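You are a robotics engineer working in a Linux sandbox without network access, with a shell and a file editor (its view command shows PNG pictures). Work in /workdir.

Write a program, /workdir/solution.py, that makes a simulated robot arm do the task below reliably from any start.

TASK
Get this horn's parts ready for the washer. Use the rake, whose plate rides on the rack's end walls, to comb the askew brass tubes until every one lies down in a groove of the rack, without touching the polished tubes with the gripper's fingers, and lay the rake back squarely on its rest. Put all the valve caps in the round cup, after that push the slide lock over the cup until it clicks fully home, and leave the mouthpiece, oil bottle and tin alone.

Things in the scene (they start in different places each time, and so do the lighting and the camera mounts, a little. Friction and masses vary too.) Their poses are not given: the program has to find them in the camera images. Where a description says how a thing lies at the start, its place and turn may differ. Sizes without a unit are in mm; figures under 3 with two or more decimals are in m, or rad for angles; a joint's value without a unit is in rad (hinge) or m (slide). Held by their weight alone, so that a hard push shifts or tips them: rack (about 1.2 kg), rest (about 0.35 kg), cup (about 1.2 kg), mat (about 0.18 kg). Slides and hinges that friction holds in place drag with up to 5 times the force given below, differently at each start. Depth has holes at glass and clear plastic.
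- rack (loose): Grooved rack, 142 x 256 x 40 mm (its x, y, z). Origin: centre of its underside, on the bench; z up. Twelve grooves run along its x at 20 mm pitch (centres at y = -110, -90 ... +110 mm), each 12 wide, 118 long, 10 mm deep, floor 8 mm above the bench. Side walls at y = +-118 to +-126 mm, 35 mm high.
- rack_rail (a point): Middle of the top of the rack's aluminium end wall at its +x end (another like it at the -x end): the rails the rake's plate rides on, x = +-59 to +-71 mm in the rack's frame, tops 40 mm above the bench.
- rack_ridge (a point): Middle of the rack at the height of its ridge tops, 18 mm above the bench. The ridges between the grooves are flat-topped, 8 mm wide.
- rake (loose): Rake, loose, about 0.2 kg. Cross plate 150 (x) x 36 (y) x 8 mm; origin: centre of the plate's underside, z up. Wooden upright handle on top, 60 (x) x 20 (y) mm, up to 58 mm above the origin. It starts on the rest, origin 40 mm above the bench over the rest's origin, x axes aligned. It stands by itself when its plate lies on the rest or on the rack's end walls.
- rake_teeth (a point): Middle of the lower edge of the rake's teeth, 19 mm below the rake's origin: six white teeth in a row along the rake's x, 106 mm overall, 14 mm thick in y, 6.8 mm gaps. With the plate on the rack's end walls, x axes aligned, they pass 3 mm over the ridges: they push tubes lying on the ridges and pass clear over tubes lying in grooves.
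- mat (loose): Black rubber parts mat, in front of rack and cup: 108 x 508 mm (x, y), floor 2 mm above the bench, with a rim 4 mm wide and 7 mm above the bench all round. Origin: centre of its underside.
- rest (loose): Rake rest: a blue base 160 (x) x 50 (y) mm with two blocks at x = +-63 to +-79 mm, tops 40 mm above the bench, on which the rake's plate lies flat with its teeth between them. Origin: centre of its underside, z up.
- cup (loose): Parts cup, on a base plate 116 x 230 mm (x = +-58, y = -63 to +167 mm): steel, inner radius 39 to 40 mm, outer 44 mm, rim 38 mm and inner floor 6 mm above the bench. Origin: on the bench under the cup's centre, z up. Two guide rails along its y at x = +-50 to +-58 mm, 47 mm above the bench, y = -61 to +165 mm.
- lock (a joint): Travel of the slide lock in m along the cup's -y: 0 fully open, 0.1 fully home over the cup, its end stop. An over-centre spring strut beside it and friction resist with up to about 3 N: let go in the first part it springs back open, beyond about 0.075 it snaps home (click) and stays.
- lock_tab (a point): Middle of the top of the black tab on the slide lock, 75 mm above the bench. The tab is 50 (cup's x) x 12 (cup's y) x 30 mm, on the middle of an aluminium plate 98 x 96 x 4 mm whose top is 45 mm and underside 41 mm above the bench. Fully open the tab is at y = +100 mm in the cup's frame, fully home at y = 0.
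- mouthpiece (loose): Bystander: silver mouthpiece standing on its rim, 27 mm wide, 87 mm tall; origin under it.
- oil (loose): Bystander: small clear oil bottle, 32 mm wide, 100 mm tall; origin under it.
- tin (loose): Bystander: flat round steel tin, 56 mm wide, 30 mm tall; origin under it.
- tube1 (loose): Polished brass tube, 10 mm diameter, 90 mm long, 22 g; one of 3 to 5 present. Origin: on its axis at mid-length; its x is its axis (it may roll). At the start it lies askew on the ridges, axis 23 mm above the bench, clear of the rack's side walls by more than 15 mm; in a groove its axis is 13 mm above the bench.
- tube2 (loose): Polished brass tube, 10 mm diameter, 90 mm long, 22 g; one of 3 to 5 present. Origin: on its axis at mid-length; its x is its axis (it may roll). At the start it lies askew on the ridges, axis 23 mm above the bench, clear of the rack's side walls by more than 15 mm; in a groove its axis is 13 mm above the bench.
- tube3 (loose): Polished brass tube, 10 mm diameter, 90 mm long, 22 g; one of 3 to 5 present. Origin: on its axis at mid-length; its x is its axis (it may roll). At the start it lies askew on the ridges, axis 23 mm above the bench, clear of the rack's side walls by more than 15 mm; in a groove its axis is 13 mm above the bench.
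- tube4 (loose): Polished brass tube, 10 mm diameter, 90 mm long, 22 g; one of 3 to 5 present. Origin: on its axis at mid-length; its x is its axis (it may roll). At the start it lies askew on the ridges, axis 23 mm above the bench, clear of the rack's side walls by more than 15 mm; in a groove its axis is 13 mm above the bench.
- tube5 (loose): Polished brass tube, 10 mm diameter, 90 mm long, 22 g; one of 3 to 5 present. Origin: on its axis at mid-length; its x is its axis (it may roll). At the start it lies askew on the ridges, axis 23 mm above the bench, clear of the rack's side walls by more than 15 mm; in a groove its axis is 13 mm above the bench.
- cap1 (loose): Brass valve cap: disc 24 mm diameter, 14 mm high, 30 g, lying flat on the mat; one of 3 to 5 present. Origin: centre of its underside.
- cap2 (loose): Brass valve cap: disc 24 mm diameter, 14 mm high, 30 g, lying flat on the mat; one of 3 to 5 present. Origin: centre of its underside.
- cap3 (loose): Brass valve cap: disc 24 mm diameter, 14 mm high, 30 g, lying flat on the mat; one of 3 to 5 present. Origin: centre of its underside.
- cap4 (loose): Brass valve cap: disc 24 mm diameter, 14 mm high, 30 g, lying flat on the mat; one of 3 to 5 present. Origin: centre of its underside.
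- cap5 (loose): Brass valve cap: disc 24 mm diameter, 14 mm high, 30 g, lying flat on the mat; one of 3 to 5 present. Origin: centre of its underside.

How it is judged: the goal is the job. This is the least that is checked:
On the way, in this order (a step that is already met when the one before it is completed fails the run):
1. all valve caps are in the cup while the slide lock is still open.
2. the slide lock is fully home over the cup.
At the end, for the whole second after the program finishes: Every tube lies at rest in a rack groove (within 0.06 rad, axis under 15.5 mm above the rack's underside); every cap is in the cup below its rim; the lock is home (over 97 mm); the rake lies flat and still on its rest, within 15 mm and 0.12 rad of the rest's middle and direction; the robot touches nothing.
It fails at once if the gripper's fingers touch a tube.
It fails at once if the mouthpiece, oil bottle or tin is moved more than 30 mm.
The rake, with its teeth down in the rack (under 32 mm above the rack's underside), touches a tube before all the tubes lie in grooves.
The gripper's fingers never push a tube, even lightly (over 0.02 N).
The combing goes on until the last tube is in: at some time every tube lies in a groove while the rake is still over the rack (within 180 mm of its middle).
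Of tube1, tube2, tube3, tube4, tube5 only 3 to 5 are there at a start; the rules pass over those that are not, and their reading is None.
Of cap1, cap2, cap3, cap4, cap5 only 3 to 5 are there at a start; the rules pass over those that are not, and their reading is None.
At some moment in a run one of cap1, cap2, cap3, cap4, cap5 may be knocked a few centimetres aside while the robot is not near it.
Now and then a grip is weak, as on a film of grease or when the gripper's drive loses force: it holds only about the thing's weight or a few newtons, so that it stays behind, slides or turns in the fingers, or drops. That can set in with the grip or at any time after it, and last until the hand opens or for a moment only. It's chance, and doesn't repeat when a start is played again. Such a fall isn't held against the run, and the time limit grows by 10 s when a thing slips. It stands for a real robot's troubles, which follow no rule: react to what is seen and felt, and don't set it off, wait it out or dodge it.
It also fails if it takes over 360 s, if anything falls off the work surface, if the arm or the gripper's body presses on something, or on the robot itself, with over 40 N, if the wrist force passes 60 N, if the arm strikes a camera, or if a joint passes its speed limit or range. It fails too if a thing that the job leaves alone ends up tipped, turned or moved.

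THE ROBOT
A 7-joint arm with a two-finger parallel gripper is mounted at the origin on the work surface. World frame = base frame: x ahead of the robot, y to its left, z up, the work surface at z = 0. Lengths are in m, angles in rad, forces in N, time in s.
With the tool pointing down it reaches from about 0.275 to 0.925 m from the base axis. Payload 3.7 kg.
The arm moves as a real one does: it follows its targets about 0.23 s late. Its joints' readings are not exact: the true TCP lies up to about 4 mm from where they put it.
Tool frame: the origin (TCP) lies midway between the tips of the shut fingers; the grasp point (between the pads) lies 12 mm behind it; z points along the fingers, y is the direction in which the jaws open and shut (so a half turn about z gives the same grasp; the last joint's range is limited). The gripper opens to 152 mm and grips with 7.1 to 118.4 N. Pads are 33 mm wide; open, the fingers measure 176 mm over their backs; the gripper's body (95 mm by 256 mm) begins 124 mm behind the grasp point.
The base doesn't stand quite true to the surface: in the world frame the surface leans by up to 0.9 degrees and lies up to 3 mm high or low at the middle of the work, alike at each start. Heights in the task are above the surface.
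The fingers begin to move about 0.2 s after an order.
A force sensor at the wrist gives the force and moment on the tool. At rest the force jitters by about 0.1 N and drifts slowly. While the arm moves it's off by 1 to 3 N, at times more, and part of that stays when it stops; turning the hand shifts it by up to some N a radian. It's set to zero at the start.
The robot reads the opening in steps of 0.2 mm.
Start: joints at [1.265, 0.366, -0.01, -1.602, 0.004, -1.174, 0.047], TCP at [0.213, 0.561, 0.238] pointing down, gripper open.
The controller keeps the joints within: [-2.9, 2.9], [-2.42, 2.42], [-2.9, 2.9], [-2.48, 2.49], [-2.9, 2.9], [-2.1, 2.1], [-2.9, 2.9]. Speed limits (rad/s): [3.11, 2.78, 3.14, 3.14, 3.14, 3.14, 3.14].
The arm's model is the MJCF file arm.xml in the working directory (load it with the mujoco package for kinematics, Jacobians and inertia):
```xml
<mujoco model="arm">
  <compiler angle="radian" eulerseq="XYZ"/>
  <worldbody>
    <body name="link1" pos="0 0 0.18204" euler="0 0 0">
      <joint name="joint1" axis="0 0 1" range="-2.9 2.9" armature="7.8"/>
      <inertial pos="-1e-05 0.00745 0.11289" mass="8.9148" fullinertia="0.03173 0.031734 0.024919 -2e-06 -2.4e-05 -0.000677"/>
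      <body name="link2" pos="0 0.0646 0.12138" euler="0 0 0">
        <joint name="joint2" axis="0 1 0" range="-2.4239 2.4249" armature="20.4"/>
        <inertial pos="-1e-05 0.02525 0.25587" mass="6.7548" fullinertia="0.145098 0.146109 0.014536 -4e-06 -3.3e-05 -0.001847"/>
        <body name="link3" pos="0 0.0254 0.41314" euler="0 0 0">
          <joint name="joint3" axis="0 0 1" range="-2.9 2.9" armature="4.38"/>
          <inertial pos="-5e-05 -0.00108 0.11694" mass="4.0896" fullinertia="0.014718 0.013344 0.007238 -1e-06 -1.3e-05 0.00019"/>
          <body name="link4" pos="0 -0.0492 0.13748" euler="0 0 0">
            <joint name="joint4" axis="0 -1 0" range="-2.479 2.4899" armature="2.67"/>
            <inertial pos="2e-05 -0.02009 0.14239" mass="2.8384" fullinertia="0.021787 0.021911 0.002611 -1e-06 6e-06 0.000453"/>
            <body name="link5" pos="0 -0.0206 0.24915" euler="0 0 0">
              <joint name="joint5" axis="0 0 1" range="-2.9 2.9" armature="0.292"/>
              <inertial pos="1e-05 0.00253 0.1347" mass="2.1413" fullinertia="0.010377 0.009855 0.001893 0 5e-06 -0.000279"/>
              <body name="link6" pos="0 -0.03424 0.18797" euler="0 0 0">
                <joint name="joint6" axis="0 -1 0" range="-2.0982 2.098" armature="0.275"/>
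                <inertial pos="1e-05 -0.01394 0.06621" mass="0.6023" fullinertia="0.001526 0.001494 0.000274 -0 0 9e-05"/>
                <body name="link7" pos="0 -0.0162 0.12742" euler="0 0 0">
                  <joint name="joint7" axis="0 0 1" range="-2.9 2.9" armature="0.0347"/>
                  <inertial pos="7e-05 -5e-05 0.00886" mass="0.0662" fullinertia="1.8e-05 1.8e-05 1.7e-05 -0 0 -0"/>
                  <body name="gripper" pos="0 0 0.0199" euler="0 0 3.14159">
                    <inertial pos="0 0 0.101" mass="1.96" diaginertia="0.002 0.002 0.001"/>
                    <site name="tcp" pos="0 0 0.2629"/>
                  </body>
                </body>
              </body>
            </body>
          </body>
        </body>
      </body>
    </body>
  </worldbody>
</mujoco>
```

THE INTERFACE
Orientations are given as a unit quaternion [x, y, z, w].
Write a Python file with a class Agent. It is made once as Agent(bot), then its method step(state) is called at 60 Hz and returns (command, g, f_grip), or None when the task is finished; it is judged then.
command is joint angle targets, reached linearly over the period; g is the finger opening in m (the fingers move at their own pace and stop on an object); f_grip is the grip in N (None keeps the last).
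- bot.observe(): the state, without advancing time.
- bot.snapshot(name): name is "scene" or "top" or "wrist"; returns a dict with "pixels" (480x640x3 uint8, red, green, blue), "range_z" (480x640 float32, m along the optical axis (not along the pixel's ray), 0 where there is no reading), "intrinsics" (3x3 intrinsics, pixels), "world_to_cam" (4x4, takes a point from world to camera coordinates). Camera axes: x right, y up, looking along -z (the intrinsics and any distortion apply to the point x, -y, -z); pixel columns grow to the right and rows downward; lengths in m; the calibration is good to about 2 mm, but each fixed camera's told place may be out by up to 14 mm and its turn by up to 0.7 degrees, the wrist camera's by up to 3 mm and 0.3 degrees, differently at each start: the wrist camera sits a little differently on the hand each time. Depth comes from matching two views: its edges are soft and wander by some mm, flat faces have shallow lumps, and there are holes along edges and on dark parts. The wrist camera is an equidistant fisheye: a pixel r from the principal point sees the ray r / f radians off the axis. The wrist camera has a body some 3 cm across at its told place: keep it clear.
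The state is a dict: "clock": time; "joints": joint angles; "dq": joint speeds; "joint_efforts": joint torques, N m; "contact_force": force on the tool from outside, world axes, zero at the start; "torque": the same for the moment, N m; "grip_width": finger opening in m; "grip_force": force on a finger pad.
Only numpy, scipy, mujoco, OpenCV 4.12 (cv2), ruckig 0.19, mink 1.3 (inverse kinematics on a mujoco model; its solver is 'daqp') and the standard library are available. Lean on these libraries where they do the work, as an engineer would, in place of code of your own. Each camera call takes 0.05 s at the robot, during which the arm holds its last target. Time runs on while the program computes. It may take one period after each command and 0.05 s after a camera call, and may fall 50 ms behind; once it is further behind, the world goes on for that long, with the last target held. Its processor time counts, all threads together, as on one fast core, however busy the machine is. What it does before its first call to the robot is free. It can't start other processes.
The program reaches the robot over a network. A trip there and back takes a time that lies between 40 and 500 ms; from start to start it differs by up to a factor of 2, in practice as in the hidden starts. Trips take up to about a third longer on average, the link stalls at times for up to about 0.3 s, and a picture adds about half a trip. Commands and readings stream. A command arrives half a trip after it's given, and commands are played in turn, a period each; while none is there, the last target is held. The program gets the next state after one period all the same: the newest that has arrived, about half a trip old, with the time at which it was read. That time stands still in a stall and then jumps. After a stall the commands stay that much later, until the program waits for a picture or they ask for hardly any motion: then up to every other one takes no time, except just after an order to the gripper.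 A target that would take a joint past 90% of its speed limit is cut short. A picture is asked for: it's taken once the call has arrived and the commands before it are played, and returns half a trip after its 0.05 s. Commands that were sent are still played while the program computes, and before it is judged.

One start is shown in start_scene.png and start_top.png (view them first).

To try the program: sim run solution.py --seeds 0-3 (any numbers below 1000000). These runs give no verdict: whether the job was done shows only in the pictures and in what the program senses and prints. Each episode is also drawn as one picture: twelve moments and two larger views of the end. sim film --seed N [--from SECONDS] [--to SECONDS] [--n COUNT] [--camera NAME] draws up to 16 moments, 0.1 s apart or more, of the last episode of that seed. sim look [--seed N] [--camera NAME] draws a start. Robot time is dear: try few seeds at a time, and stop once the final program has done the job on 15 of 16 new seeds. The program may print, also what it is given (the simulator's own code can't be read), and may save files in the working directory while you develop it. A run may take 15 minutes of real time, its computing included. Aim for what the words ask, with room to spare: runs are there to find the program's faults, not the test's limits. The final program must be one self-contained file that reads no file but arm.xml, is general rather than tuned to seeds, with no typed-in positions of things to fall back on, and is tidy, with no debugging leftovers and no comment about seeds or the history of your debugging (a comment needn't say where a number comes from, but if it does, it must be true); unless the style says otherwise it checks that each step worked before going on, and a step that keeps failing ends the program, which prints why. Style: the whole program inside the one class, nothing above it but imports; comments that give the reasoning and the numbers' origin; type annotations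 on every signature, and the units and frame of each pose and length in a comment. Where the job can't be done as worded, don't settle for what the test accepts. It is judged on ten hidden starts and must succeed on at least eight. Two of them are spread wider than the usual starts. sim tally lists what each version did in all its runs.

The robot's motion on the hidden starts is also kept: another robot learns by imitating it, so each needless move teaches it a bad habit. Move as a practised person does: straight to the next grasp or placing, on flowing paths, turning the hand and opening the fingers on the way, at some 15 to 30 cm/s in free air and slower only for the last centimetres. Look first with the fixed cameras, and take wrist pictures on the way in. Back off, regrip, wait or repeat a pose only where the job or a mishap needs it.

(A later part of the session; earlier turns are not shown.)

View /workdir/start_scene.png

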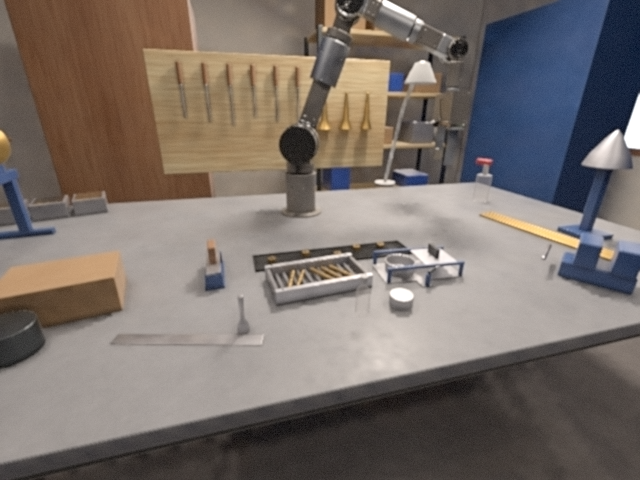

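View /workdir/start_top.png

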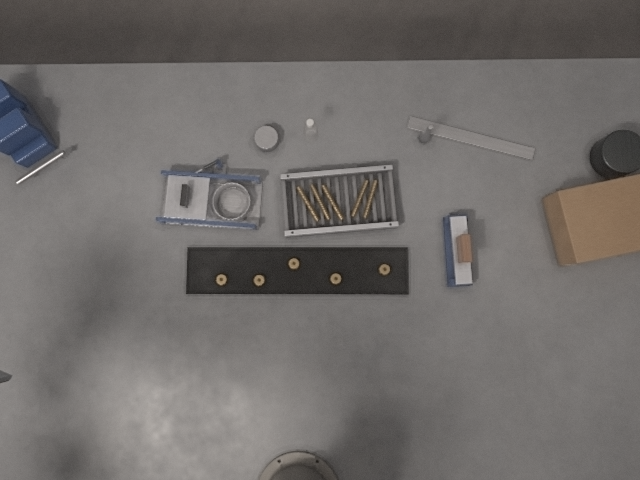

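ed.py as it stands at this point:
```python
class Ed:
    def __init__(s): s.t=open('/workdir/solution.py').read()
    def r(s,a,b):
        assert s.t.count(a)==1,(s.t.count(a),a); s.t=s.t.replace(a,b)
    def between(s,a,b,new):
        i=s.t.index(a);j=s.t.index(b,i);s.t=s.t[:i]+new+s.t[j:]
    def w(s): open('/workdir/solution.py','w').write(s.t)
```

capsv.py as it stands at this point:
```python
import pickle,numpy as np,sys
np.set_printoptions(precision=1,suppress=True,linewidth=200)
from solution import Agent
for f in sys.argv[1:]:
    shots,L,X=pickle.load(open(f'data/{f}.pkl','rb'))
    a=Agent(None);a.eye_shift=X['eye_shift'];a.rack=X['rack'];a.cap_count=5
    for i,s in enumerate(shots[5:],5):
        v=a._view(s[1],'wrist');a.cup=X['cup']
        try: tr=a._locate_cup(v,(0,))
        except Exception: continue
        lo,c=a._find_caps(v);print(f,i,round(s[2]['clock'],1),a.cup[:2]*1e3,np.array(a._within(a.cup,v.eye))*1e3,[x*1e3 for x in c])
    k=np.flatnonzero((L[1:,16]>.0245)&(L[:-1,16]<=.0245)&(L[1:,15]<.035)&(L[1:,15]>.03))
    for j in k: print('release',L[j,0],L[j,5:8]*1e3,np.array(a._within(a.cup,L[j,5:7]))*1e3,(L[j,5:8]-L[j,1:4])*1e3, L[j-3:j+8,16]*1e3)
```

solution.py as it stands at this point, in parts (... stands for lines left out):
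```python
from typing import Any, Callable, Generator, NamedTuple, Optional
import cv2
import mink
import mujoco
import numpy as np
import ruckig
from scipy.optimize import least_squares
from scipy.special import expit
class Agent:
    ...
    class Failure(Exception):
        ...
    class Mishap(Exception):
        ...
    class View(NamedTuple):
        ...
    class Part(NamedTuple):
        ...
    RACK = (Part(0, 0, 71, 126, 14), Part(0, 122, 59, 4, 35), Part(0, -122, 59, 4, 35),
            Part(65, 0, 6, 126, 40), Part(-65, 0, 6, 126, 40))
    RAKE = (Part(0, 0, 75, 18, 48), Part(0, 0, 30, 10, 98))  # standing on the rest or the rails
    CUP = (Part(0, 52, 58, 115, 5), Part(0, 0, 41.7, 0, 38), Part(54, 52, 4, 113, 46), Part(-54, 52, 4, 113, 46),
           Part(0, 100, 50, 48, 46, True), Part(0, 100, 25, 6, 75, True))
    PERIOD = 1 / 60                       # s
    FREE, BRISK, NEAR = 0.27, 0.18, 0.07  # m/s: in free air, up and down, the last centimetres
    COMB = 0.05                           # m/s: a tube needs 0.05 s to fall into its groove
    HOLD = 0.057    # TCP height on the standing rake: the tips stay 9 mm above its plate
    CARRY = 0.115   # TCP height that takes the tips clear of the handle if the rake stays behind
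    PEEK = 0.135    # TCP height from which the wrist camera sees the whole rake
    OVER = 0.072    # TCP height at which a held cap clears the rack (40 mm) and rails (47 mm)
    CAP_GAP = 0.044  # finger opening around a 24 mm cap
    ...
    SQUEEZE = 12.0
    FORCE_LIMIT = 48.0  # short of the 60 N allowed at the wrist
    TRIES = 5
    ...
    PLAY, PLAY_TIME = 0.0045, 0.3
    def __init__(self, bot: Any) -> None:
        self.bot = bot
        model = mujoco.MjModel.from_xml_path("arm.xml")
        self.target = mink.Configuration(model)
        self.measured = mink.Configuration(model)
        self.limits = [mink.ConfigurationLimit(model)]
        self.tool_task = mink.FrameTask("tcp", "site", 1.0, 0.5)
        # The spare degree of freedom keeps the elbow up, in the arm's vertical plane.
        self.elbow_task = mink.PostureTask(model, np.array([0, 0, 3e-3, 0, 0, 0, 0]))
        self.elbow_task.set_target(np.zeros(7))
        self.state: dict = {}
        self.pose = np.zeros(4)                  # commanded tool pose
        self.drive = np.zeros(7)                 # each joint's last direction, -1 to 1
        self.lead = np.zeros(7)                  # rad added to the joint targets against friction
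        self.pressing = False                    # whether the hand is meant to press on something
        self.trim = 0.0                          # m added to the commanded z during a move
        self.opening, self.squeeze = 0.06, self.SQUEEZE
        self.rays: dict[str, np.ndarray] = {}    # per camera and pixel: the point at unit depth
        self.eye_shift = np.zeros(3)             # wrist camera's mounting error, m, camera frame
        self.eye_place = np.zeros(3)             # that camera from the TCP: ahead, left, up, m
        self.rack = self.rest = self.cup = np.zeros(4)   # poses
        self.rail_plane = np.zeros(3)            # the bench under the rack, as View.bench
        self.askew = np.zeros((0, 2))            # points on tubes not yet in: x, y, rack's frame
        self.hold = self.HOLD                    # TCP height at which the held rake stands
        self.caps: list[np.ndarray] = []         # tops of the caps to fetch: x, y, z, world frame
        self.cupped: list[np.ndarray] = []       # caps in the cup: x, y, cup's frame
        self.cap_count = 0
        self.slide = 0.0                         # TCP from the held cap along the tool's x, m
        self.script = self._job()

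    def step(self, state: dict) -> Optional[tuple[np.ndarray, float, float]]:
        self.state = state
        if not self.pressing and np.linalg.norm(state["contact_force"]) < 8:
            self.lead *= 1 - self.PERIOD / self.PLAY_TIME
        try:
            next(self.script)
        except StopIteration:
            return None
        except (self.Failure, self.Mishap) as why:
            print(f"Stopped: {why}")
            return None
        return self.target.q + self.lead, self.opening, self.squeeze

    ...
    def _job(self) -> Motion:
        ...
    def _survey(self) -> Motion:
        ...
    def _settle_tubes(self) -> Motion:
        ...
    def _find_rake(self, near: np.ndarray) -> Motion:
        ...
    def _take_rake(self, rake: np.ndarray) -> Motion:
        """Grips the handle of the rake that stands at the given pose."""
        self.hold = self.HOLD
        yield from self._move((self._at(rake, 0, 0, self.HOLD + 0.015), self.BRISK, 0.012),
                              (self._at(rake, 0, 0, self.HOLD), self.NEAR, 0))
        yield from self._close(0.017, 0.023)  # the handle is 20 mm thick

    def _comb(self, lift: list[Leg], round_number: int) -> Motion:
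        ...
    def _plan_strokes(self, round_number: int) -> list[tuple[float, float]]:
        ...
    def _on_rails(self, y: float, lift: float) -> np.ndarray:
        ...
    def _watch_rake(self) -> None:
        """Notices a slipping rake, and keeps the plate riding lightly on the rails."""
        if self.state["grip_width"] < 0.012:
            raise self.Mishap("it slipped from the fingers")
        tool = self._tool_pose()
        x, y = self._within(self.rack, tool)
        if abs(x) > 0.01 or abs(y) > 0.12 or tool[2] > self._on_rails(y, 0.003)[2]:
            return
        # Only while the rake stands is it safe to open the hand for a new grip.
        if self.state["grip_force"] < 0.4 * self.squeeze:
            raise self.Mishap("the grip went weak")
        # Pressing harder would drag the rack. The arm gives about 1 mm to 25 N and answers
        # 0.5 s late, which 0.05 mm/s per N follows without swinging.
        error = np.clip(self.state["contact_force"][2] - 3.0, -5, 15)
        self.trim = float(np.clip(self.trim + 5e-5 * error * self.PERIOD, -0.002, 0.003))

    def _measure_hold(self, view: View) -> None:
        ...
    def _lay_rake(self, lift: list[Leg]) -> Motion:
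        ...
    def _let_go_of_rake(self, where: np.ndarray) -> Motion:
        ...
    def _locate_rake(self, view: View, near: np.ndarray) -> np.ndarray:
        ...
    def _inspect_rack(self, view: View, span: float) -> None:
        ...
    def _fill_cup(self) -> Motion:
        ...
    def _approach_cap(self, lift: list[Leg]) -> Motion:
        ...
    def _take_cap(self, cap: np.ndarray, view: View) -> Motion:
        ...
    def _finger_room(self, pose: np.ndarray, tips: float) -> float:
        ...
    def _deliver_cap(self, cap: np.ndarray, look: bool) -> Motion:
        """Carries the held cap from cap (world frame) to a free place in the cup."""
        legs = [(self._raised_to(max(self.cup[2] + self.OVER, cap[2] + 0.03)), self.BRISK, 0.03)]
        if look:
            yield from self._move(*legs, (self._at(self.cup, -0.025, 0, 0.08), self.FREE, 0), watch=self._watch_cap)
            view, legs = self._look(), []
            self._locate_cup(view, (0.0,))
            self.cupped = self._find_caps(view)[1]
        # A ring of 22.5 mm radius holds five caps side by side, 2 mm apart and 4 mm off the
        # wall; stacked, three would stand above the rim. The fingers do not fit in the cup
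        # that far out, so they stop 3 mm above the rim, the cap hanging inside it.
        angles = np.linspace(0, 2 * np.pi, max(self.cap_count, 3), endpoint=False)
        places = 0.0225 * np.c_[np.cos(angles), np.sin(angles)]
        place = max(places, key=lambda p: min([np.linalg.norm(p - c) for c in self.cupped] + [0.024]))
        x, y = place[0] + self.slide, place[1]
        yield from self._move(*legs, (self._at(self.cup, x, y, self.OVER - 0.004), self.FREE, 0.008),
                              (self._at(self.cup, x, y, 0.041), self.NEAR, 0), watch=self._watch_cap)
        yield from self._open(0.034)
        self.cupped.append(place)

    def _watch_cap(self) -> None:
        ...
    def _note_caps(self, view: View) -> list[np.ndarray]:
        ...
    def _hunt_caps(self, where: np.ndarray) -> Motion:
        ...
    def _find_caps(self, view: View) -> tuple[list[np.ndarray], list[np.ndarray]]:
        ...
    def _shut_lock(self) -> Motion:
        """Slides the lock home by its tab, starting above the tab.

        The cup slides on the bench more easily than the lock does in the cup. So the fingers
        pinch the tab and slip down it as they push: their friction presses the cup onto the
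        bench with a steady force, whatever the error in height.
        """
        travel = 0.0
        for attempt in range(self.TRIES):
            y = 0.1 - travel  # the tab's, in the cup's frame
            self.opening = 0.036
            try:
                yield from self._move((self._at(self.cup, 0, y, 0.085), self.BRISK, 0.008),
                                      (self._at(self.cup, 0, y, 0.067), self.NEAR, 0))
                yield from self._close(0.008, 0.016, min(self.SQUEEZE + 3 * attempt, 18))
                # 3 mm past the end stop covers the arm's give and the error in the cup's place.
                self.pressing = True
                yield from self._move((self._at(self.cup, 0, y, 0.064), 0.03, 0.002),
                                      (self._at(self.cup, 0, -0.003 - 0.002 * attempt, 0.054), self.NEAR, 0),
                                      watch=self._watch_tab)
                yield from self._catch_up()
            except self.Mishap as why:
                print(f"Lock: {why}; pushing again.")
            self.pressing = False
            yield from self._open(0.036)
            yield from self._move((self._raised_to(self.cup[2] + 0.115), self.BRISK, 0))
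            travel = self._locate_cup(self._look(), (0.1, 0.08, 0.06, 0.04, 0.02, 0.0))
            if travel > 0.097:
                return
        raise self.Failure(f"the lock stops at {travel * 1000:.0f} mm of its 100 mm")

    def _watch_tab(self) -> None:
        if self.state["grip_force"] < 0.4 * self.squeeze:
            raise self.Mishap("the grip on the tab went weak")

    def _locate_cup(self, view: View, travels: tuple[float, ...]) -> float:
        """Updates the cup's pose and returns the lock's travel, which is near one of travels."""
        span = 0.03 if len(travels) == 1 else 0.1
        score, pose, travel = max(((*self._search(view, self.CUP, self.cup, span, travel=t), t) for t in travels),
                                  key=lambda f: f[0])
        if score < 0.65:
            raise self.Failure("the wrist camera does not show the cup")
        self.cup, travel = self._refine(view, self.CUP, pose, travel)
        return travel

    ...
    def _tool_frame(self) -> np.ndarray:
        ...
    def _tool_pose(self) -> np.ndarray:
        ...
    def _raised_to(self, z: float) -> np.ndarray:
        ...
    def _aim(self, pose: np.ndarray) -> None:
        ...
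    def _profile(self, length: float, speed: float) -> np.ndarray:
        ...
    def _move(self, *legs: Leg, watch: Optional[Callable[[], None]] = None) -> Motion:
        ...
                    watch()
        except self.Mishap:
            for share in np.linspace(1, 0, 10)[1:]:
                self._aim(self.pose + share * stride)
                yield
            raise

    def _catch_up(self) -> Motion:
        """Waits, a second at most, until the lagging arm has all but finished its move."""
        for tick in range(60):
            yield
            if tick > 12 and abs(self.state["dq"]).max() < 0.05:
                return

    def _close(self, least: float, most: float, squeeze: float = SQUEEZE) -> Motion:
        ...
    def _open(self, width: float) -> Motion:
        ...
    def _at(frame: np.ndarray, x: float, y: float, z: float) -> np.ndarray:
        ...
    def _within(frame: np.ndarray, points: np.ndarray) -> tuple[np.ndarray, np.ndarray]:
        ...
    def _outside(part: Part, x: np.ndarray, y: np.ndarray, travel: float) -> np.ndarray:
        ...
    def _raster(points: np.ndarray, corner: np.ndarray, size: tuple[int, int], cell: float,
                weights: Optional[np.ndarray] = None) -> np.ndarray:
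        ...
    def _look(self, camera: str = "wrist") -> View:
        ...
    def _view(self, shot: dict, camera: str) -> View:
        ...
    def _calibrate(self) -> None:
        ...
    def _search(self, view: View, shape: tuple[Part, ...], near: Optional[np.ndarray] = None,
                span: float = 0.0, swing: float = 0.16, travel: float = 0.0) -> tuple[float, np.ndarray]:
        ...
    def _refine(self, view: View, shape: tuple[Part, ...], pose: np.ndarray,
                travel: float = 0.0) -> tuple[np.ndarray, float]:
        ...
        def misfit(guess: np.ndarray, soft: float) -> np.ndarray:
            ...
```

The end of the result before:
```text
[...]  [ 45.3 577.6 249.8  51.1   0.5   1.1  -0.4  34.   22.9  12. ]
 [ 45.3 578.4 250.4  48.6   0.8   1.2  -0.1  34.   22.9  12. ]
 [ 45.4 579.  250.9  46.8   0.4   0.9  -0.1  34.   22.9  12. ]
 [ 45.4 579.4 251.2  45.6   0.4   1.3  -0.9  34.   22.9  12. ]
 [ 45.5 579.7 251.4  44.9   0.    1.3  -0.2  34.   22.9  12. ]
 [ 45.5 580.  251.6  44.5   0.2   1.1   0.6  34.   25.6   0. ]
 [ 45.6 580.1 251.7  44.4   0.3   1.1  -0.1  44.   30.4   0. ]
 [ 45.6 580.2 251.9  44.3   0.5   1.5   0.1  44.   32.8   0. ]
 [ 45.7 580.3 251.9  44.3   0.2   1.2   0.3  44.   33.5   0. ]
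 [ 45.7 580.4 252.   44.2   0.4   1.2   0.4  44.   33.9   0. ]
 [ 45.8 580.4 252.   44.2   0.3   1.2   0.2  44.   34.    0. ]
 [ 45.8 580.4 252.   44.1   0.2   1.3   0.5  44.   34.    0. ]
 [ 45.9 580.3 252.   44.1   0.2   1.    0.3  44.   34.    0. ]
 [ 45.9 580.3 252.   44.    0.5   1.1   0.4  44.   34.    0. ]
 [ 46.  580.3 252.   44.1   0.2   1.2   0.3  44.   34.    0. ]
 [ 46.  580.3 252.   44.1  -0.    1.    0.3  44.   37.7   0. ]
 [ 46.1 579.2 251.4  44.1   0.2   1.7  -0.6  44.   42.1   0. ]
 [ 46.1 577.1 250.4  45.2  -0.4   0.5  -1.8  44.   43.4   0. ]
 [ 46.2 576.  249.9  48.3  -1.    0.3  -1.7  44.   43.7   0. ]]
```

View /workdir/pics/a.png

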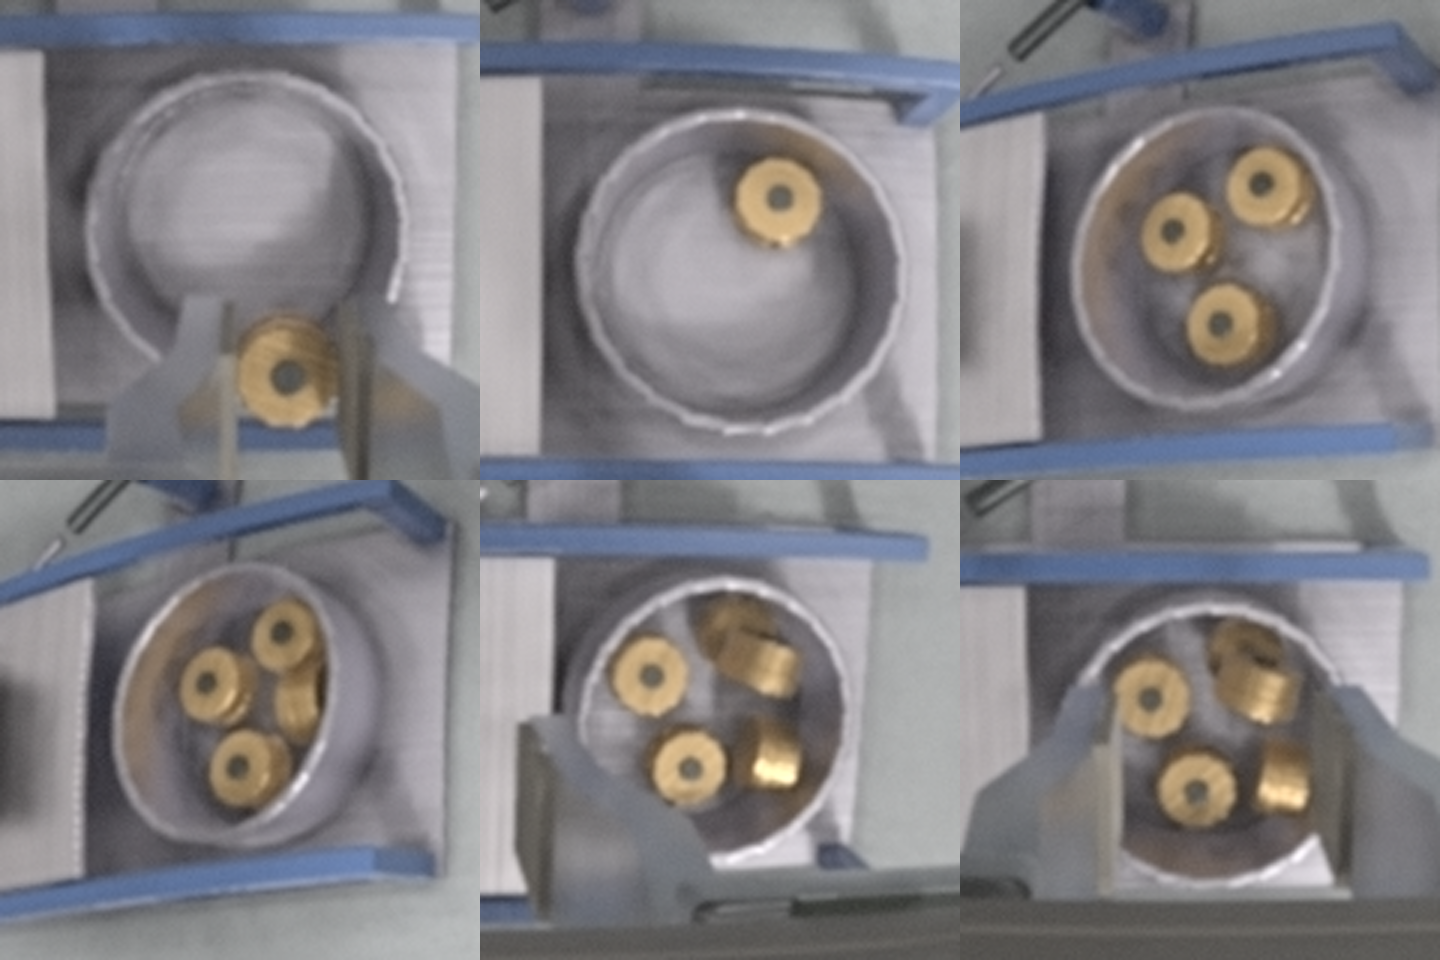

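```bash
cd /workdir; python - <<'E'
from ed import Ed
e=Ed()
e.r("""        yield from self._open(0.034)
""","""        # Snapping open would flick the cap aside and tumble it; eased open, it slides out flat.
        for self.opening in self.state["grip_width"] + np.linspace(-0.0005, 0.003, 18):
            yield
        yield from self._open(0.032)
""")
e.r("""        self.rays: dict""","""        self.firm_at = 0.0                       # when the grip was last felt firm, s
        self.rays: dict""")
e.r("""        if not self.pressing and""","""        if state["grip_force"] > 0.5 * self.squeeze:
            self.firm_at = state["clock"]
        if not self.pressing and""")
e.r("""        if self.state["grip_force"] < 0.4 * self.squeeze:
            raise self.Mishap("the grip went weak")
""","""        self._watch_grip()
""")
e.between("    def _watch_tab(","    def _locate_cup","")
e.r("self._watch_tab","self._watch_grip")
e.r("""    def _catch_up(""",'''    def _watch_grip(self) -> None:
        """Notices a grip that has lost its force for more than a moment."""
        if self.state["clock"] - self.firm_at > 0.3:
            raise self.Mishap("the grip went weak")

    def _catch_up(''')
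e.r("self._close(0.017, 0.023)  # the handle is 20 mm thick","self._close(0.017, 0.023, 9.0)  # the handle is 20 mm thick; 9 N hold 8 times its weight")
e.r("travel > 0.097:","travel > 0.0985:")
e.w()
E
cat solution.py devtail.py > dev.py; sim run dev.py --seeds 4-6 | tee out.txt; python capsv.py $(grep saved out.txt | awk '{print $2}') | sed 's/, dtype=float32//g; s/array//g' | grep -v release
```

```text
seed 4: ran (69.23 s, 0.33 s of it while the program computed)
  peaks (forces smoothed over 0.04 s; joint_speed as a share of its limit): {'wrist_N': 18.89, 'joint_speed': 0.42}
  printed:
    [3.8] rack [ 0.6103  0.0086  0.0005 -0.1074] askew 2997 (np.float32(-0.065), np.float32(0.09)) hold 0.057 trim 0.0 sc 0.84
    [5.8] rake [ 0.623  -0.2678 -0.0018 -0.2414] 0.94
    [18.1] rack [ 0.6111  0.0065  0.0003 -0.1096] askew 0  hold 0.0573 trim -0.0002 sc 0.88
    [20.5] rake [ 0.6224 -0.2676 -0.0021 -0.2428] 0.83
    [26.9] cup [ 0.598   0.2635  0.0022 -0.0517] 0.0008 0.88 cupped 0 / 5
    Cap: it slipped from the fingers; looking for it.
    [58.8] cup [ 0.5973  0.2659  0.0021 -0.0456] 0.0013 0.87 cupped 3 / 5
    Cap: it slipped from the fingers; looking for it.
    Stopped: a cap lies where the fingers cannot get around it
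    saved 16494514
seed 5: ran (65.42 s, 0.38 s of it while the program computed)
  peaks (forces smoothed over 0.04 s; joint_speed as a share of its limit): {'wrist_N': 26.5, 'joint_speed': 0.2}
  printed:
    [4.1] rack [ 0.646  -0.0485 -0.0004 -0.0647] askew 1705 (np.float32(-0.071), np.float32(0.088)) hold 0.057 trim 0.0 sc 0.84
    [6.4] rake [ 0.4405 -0.3543 -0.002  -0.3061] 0.93
    [19.2] rack [ 0.6474 -0.0496 -0.0007 -0.0648] askew 0  hold 0.0544 trim -0.0001 sc 0.86
    [22.2] rake [ 0.439  -0.3537 -0.0019 -0.3033] 0.82
    [28.6] cup [0.6373 0.2024 0.0016 0.0377] 0.0003 0.88 cupped 0 / 4
    Cap: it is not where it was seen; looking for it.
    [53.2] cup [0.6354 0.2061 0.0013 0.0358] 0.0008 0.88 cupped 3 / 4
    [57.9] cup [0.6354 0.2056 0.0014 0.0371] 0.0009 0.9 cupped 3 / 3
    [63.3] cup [0.6366 0.2051 0.0015 0.0276] 0.1004 0.86 cupped 0 / 3
    Done: tubes in their grooves, rake on its rest, caps in the cup, lock home.
    saved 16480137
seed 6: stopped at 79.93 s: the program stopped with an error, or used up its computing time (79.93 s, 0.47 s of it while the program computed)
  peaks (forces smoothed over 0.04 s; joint_speed as a share of its limit): {'wrist_N': 17.51, 'joint_speed': 0.22}
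  printed:
    Traceback (most recent call last):
      File "/workdir/dev.py", line 819, in step
        pickle.dump((s.shots, np.array(s.log), {n: getattr(s, n, None) for n in ('rack', 'cup', 'rest', 'eye_shift', 'eye_place')}), open(f'data/{k}.pkl', 'wb')); print('saved', k)
        ~~~~~~~~~~~^^^^^^^^^^^^^^^^^^^^^^^^^^^^^^^^^^^^^^^^^^^^^^^^^^^^^^^^^^^^^^^^^^^^^^^^^^^^^^^^^^^^^^^^^^^^^^^^^^^^^^^^^^^^^^^^^^^^^^^^^^^^^^^^^^^^^^^^^^^^^^
    OSError: [Errno 27] File too large
    [4.2] rack [ 0.6241 -0.0627 -0.0003 -0.0375] askew 3553 (np.float32(-0.096), np.float32(0.091)) hold 0.057 trim 0.0 sc 0.83
    [6.3] rake [ 0.4659 -0.3725 -0.0021 -0.1678] 0.93
    [19.1] rack [ 0.625  -0.0642 -0.0003 -0.0368] askew 0  hold 0.0572 trim 0.0006 sc 0.85
    [22.0] rake [ 0.464 -0.372 -0.002 -0.168] 0.82
    [29.8] cup [0.6116 0.2021 0.0018 0.0285] 0.0005 0.9 cupped 0 / 4
    [52.4] cup [0.6107 0.2059 0.0015 0.0301] 0.0007 0.88 cupped 3 / 4
    [54.9] cup [0.6105 0.2061 0.0015 0.0308] 0.0009 0.89 cupped 3 / 4
    [57.5] cup [0.6105 0.2062 0.0015 0.0293] 0.0014 0.88 cupped 3 / 4
    [60.0] cup [0.6107 0.206  0.0015 0.0324] 0.0008 0.89 cupped 3 / 4
    [62.6] cup [0.6106 0.2063 0.0015 0.031 ] 0.0015 0.89 cupped 3 / 4
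    [65.1] cup [0.6105 0.2062 0.0016 0.0303] 0.0015 0.88 cupped 3 / 4
    [67.7] cup [0.6104 0.2062 0.0015 0.0295] 0.0012 0.89 cupped 3 / 4
    [70.5] cup [0.6106 0.206  0.0015 0.03  ] 0.0011 0.88 cupped 3 / 4
    [73.0] cup [0.6105 0.2064 0.0016 0.0293] 0.0013 0.89 cupped 3 / 4
    [75.6] cup [0.6104 0.2062 0.0015 0.0301] 0.0012 0.89 cupped 3 / 4
    [78.1] cup [0.6105 0.206  0.0015 0.0298] 0.0009 0.89 cupped 3 / 4
    Stopped: a cap keeps escaping
seed 4 drawn, picture: /workdir/pics/film_18_4.png
seed 5 drawn, picture: /workdir/pics/film_18_5.png
seed 6 drawn, picture: /workdir/pics/film_18_6.png
3 run
16494514 5 20.5 [569.3 237.9] [  66.7 -523.1] []
16494514 6 22.8 [599.3 259.6] [ -71.8 -351.9] []
16494514 7 26.9 [598.  263.6] [45.  -0.2] []
16494514 8 30.3 [597.4 264.1] [-38.  36.] [([ 24.1, -13.3])]
16494514 9 35.9 [597.5 263.6] [-43.1 -50. ] [([ 22.2, -12.3]), ([10.5,  9.4])]
16494514 10 42.1 [597.9 262.1] [ -47.6 -148.6] [([-16.3,   0.7]), ([ 21.9, -12.1]), ([11. ,  9.2])]
16494514 11 45.5 [598.  262.1] [ -68.9 -157.7] [([-16.3,   1.1]), ([ 21. , -11.8]), ([10.1,  9. ])]
16494514 12 46.4 [597.9 261.9] [ -62.6 -166.3] [([-16.1,   1.5]), ([ 21.4, -12.1]), ([11.2,  9.2])]
16494514 13 52.7 [598.  261.6] [ -73.8 -211.3] [([-16.1,   3.2]), ([10.8,  8.8]), ([ 20.8, -11.5]), ([ -2.7, -24.4])]
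16494514 14 58.8 [597.3 266. ] [72.3 96.1] [([-15.3,   3.2]), ([ -0.7, -23.3]), ([11.7,  8.1])]
16494514 15 60.1 [598.  264.5] [85.2 10.9] [([-15.9,   3.6]), ([11.8,  8.4]), ([ -0.6, -21.4])]
16494514 16 64.5 [593.  267.9] [68.5 -7.9] [([ 9.3, 10.2]), ([ -3.9, -20.1])]
16494514 17 65.9 [592.5 267.8] [-22.1 -11.4] [([-19.5,   4.7]), ([ 8.5, 10.6]), ([ -4.8, -19.8])]
16494514 18 67.5 [593.1 267.8] [76.2 -5.3] [([ 9.6, 10.3]), ([ -4.1, -19.5])]
16480137 5 22.2 [608.6 177.1] [-169. -524.] []
16480137 6 24.4 [640.5 198.7] [-116.7 -345.9] []
16480137 7 28.6 [637.4 202.4] [45.9 -2.5] []
16480137 8 32.3 [636.8 202.4] [-47.1  50.2] [([ 23.8, -15.5])]
16480137 9 38.2 [636.4 203.4] [-73.2 -23.8] [([ 22.4, -15.3]), ([1.9, 9.9])]
16480137 10 44.6 [638.6 201.5] [ -85.2 -233. ] [([ 19.6, -13.2]), ([-16.9, -10.3]), ([2.4, 9.7])]
16480137 11 50.7 [636.1 205. ] [81.5 35.6] [([ 3.1, 10.3]), ([ 22.4, -12.8]), ([-32.6,  -4. ])]
16480137 12 51.9 [636.4 204.9] [59.6  8.4] [([-25.8, -12.1]), ([2.7, 9.9]), ([ 18.7, -14.6]), ([  4.9, -21.8])]
16480137 13 53.2 [635.5 206. ] [68.9 96.7] [([ 2.5, 10. ]), ([-28.8, -14.2]), ([ 19.4, -14.9])]
16480137 14 54.6 [636.3 205.1] [52.7 23.9] [([-26.2, -11.3]), ([2.8, 9.9]), ([ 18.9, -14.9])]
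16480137 15 56.2 [636.6 204.2] [-41.3  10.8] [([-23.1, -10.8]), ([ 20.9, -16. ]), ([3. , 0.5])]
16480137 16 57.9 [635.4 205.5] [ 60.  104.5] [([-27.4, -12.8]), ([ 20.3, -15.8]), ([3.4, 1.7])]
Traceback (most recent call last):
  File "/workdir/capsv.py", line 5, in <module>
    shots,L,X=pickle.load(open(f'data/{f}.pkl','rb'))
                          ~~~~^^^^^^^^^^^^^^^^^^^^^^
FileNotFoundError: [Errno 2] No such file or directory: 'data/np.array(s.log),.pkl'
```

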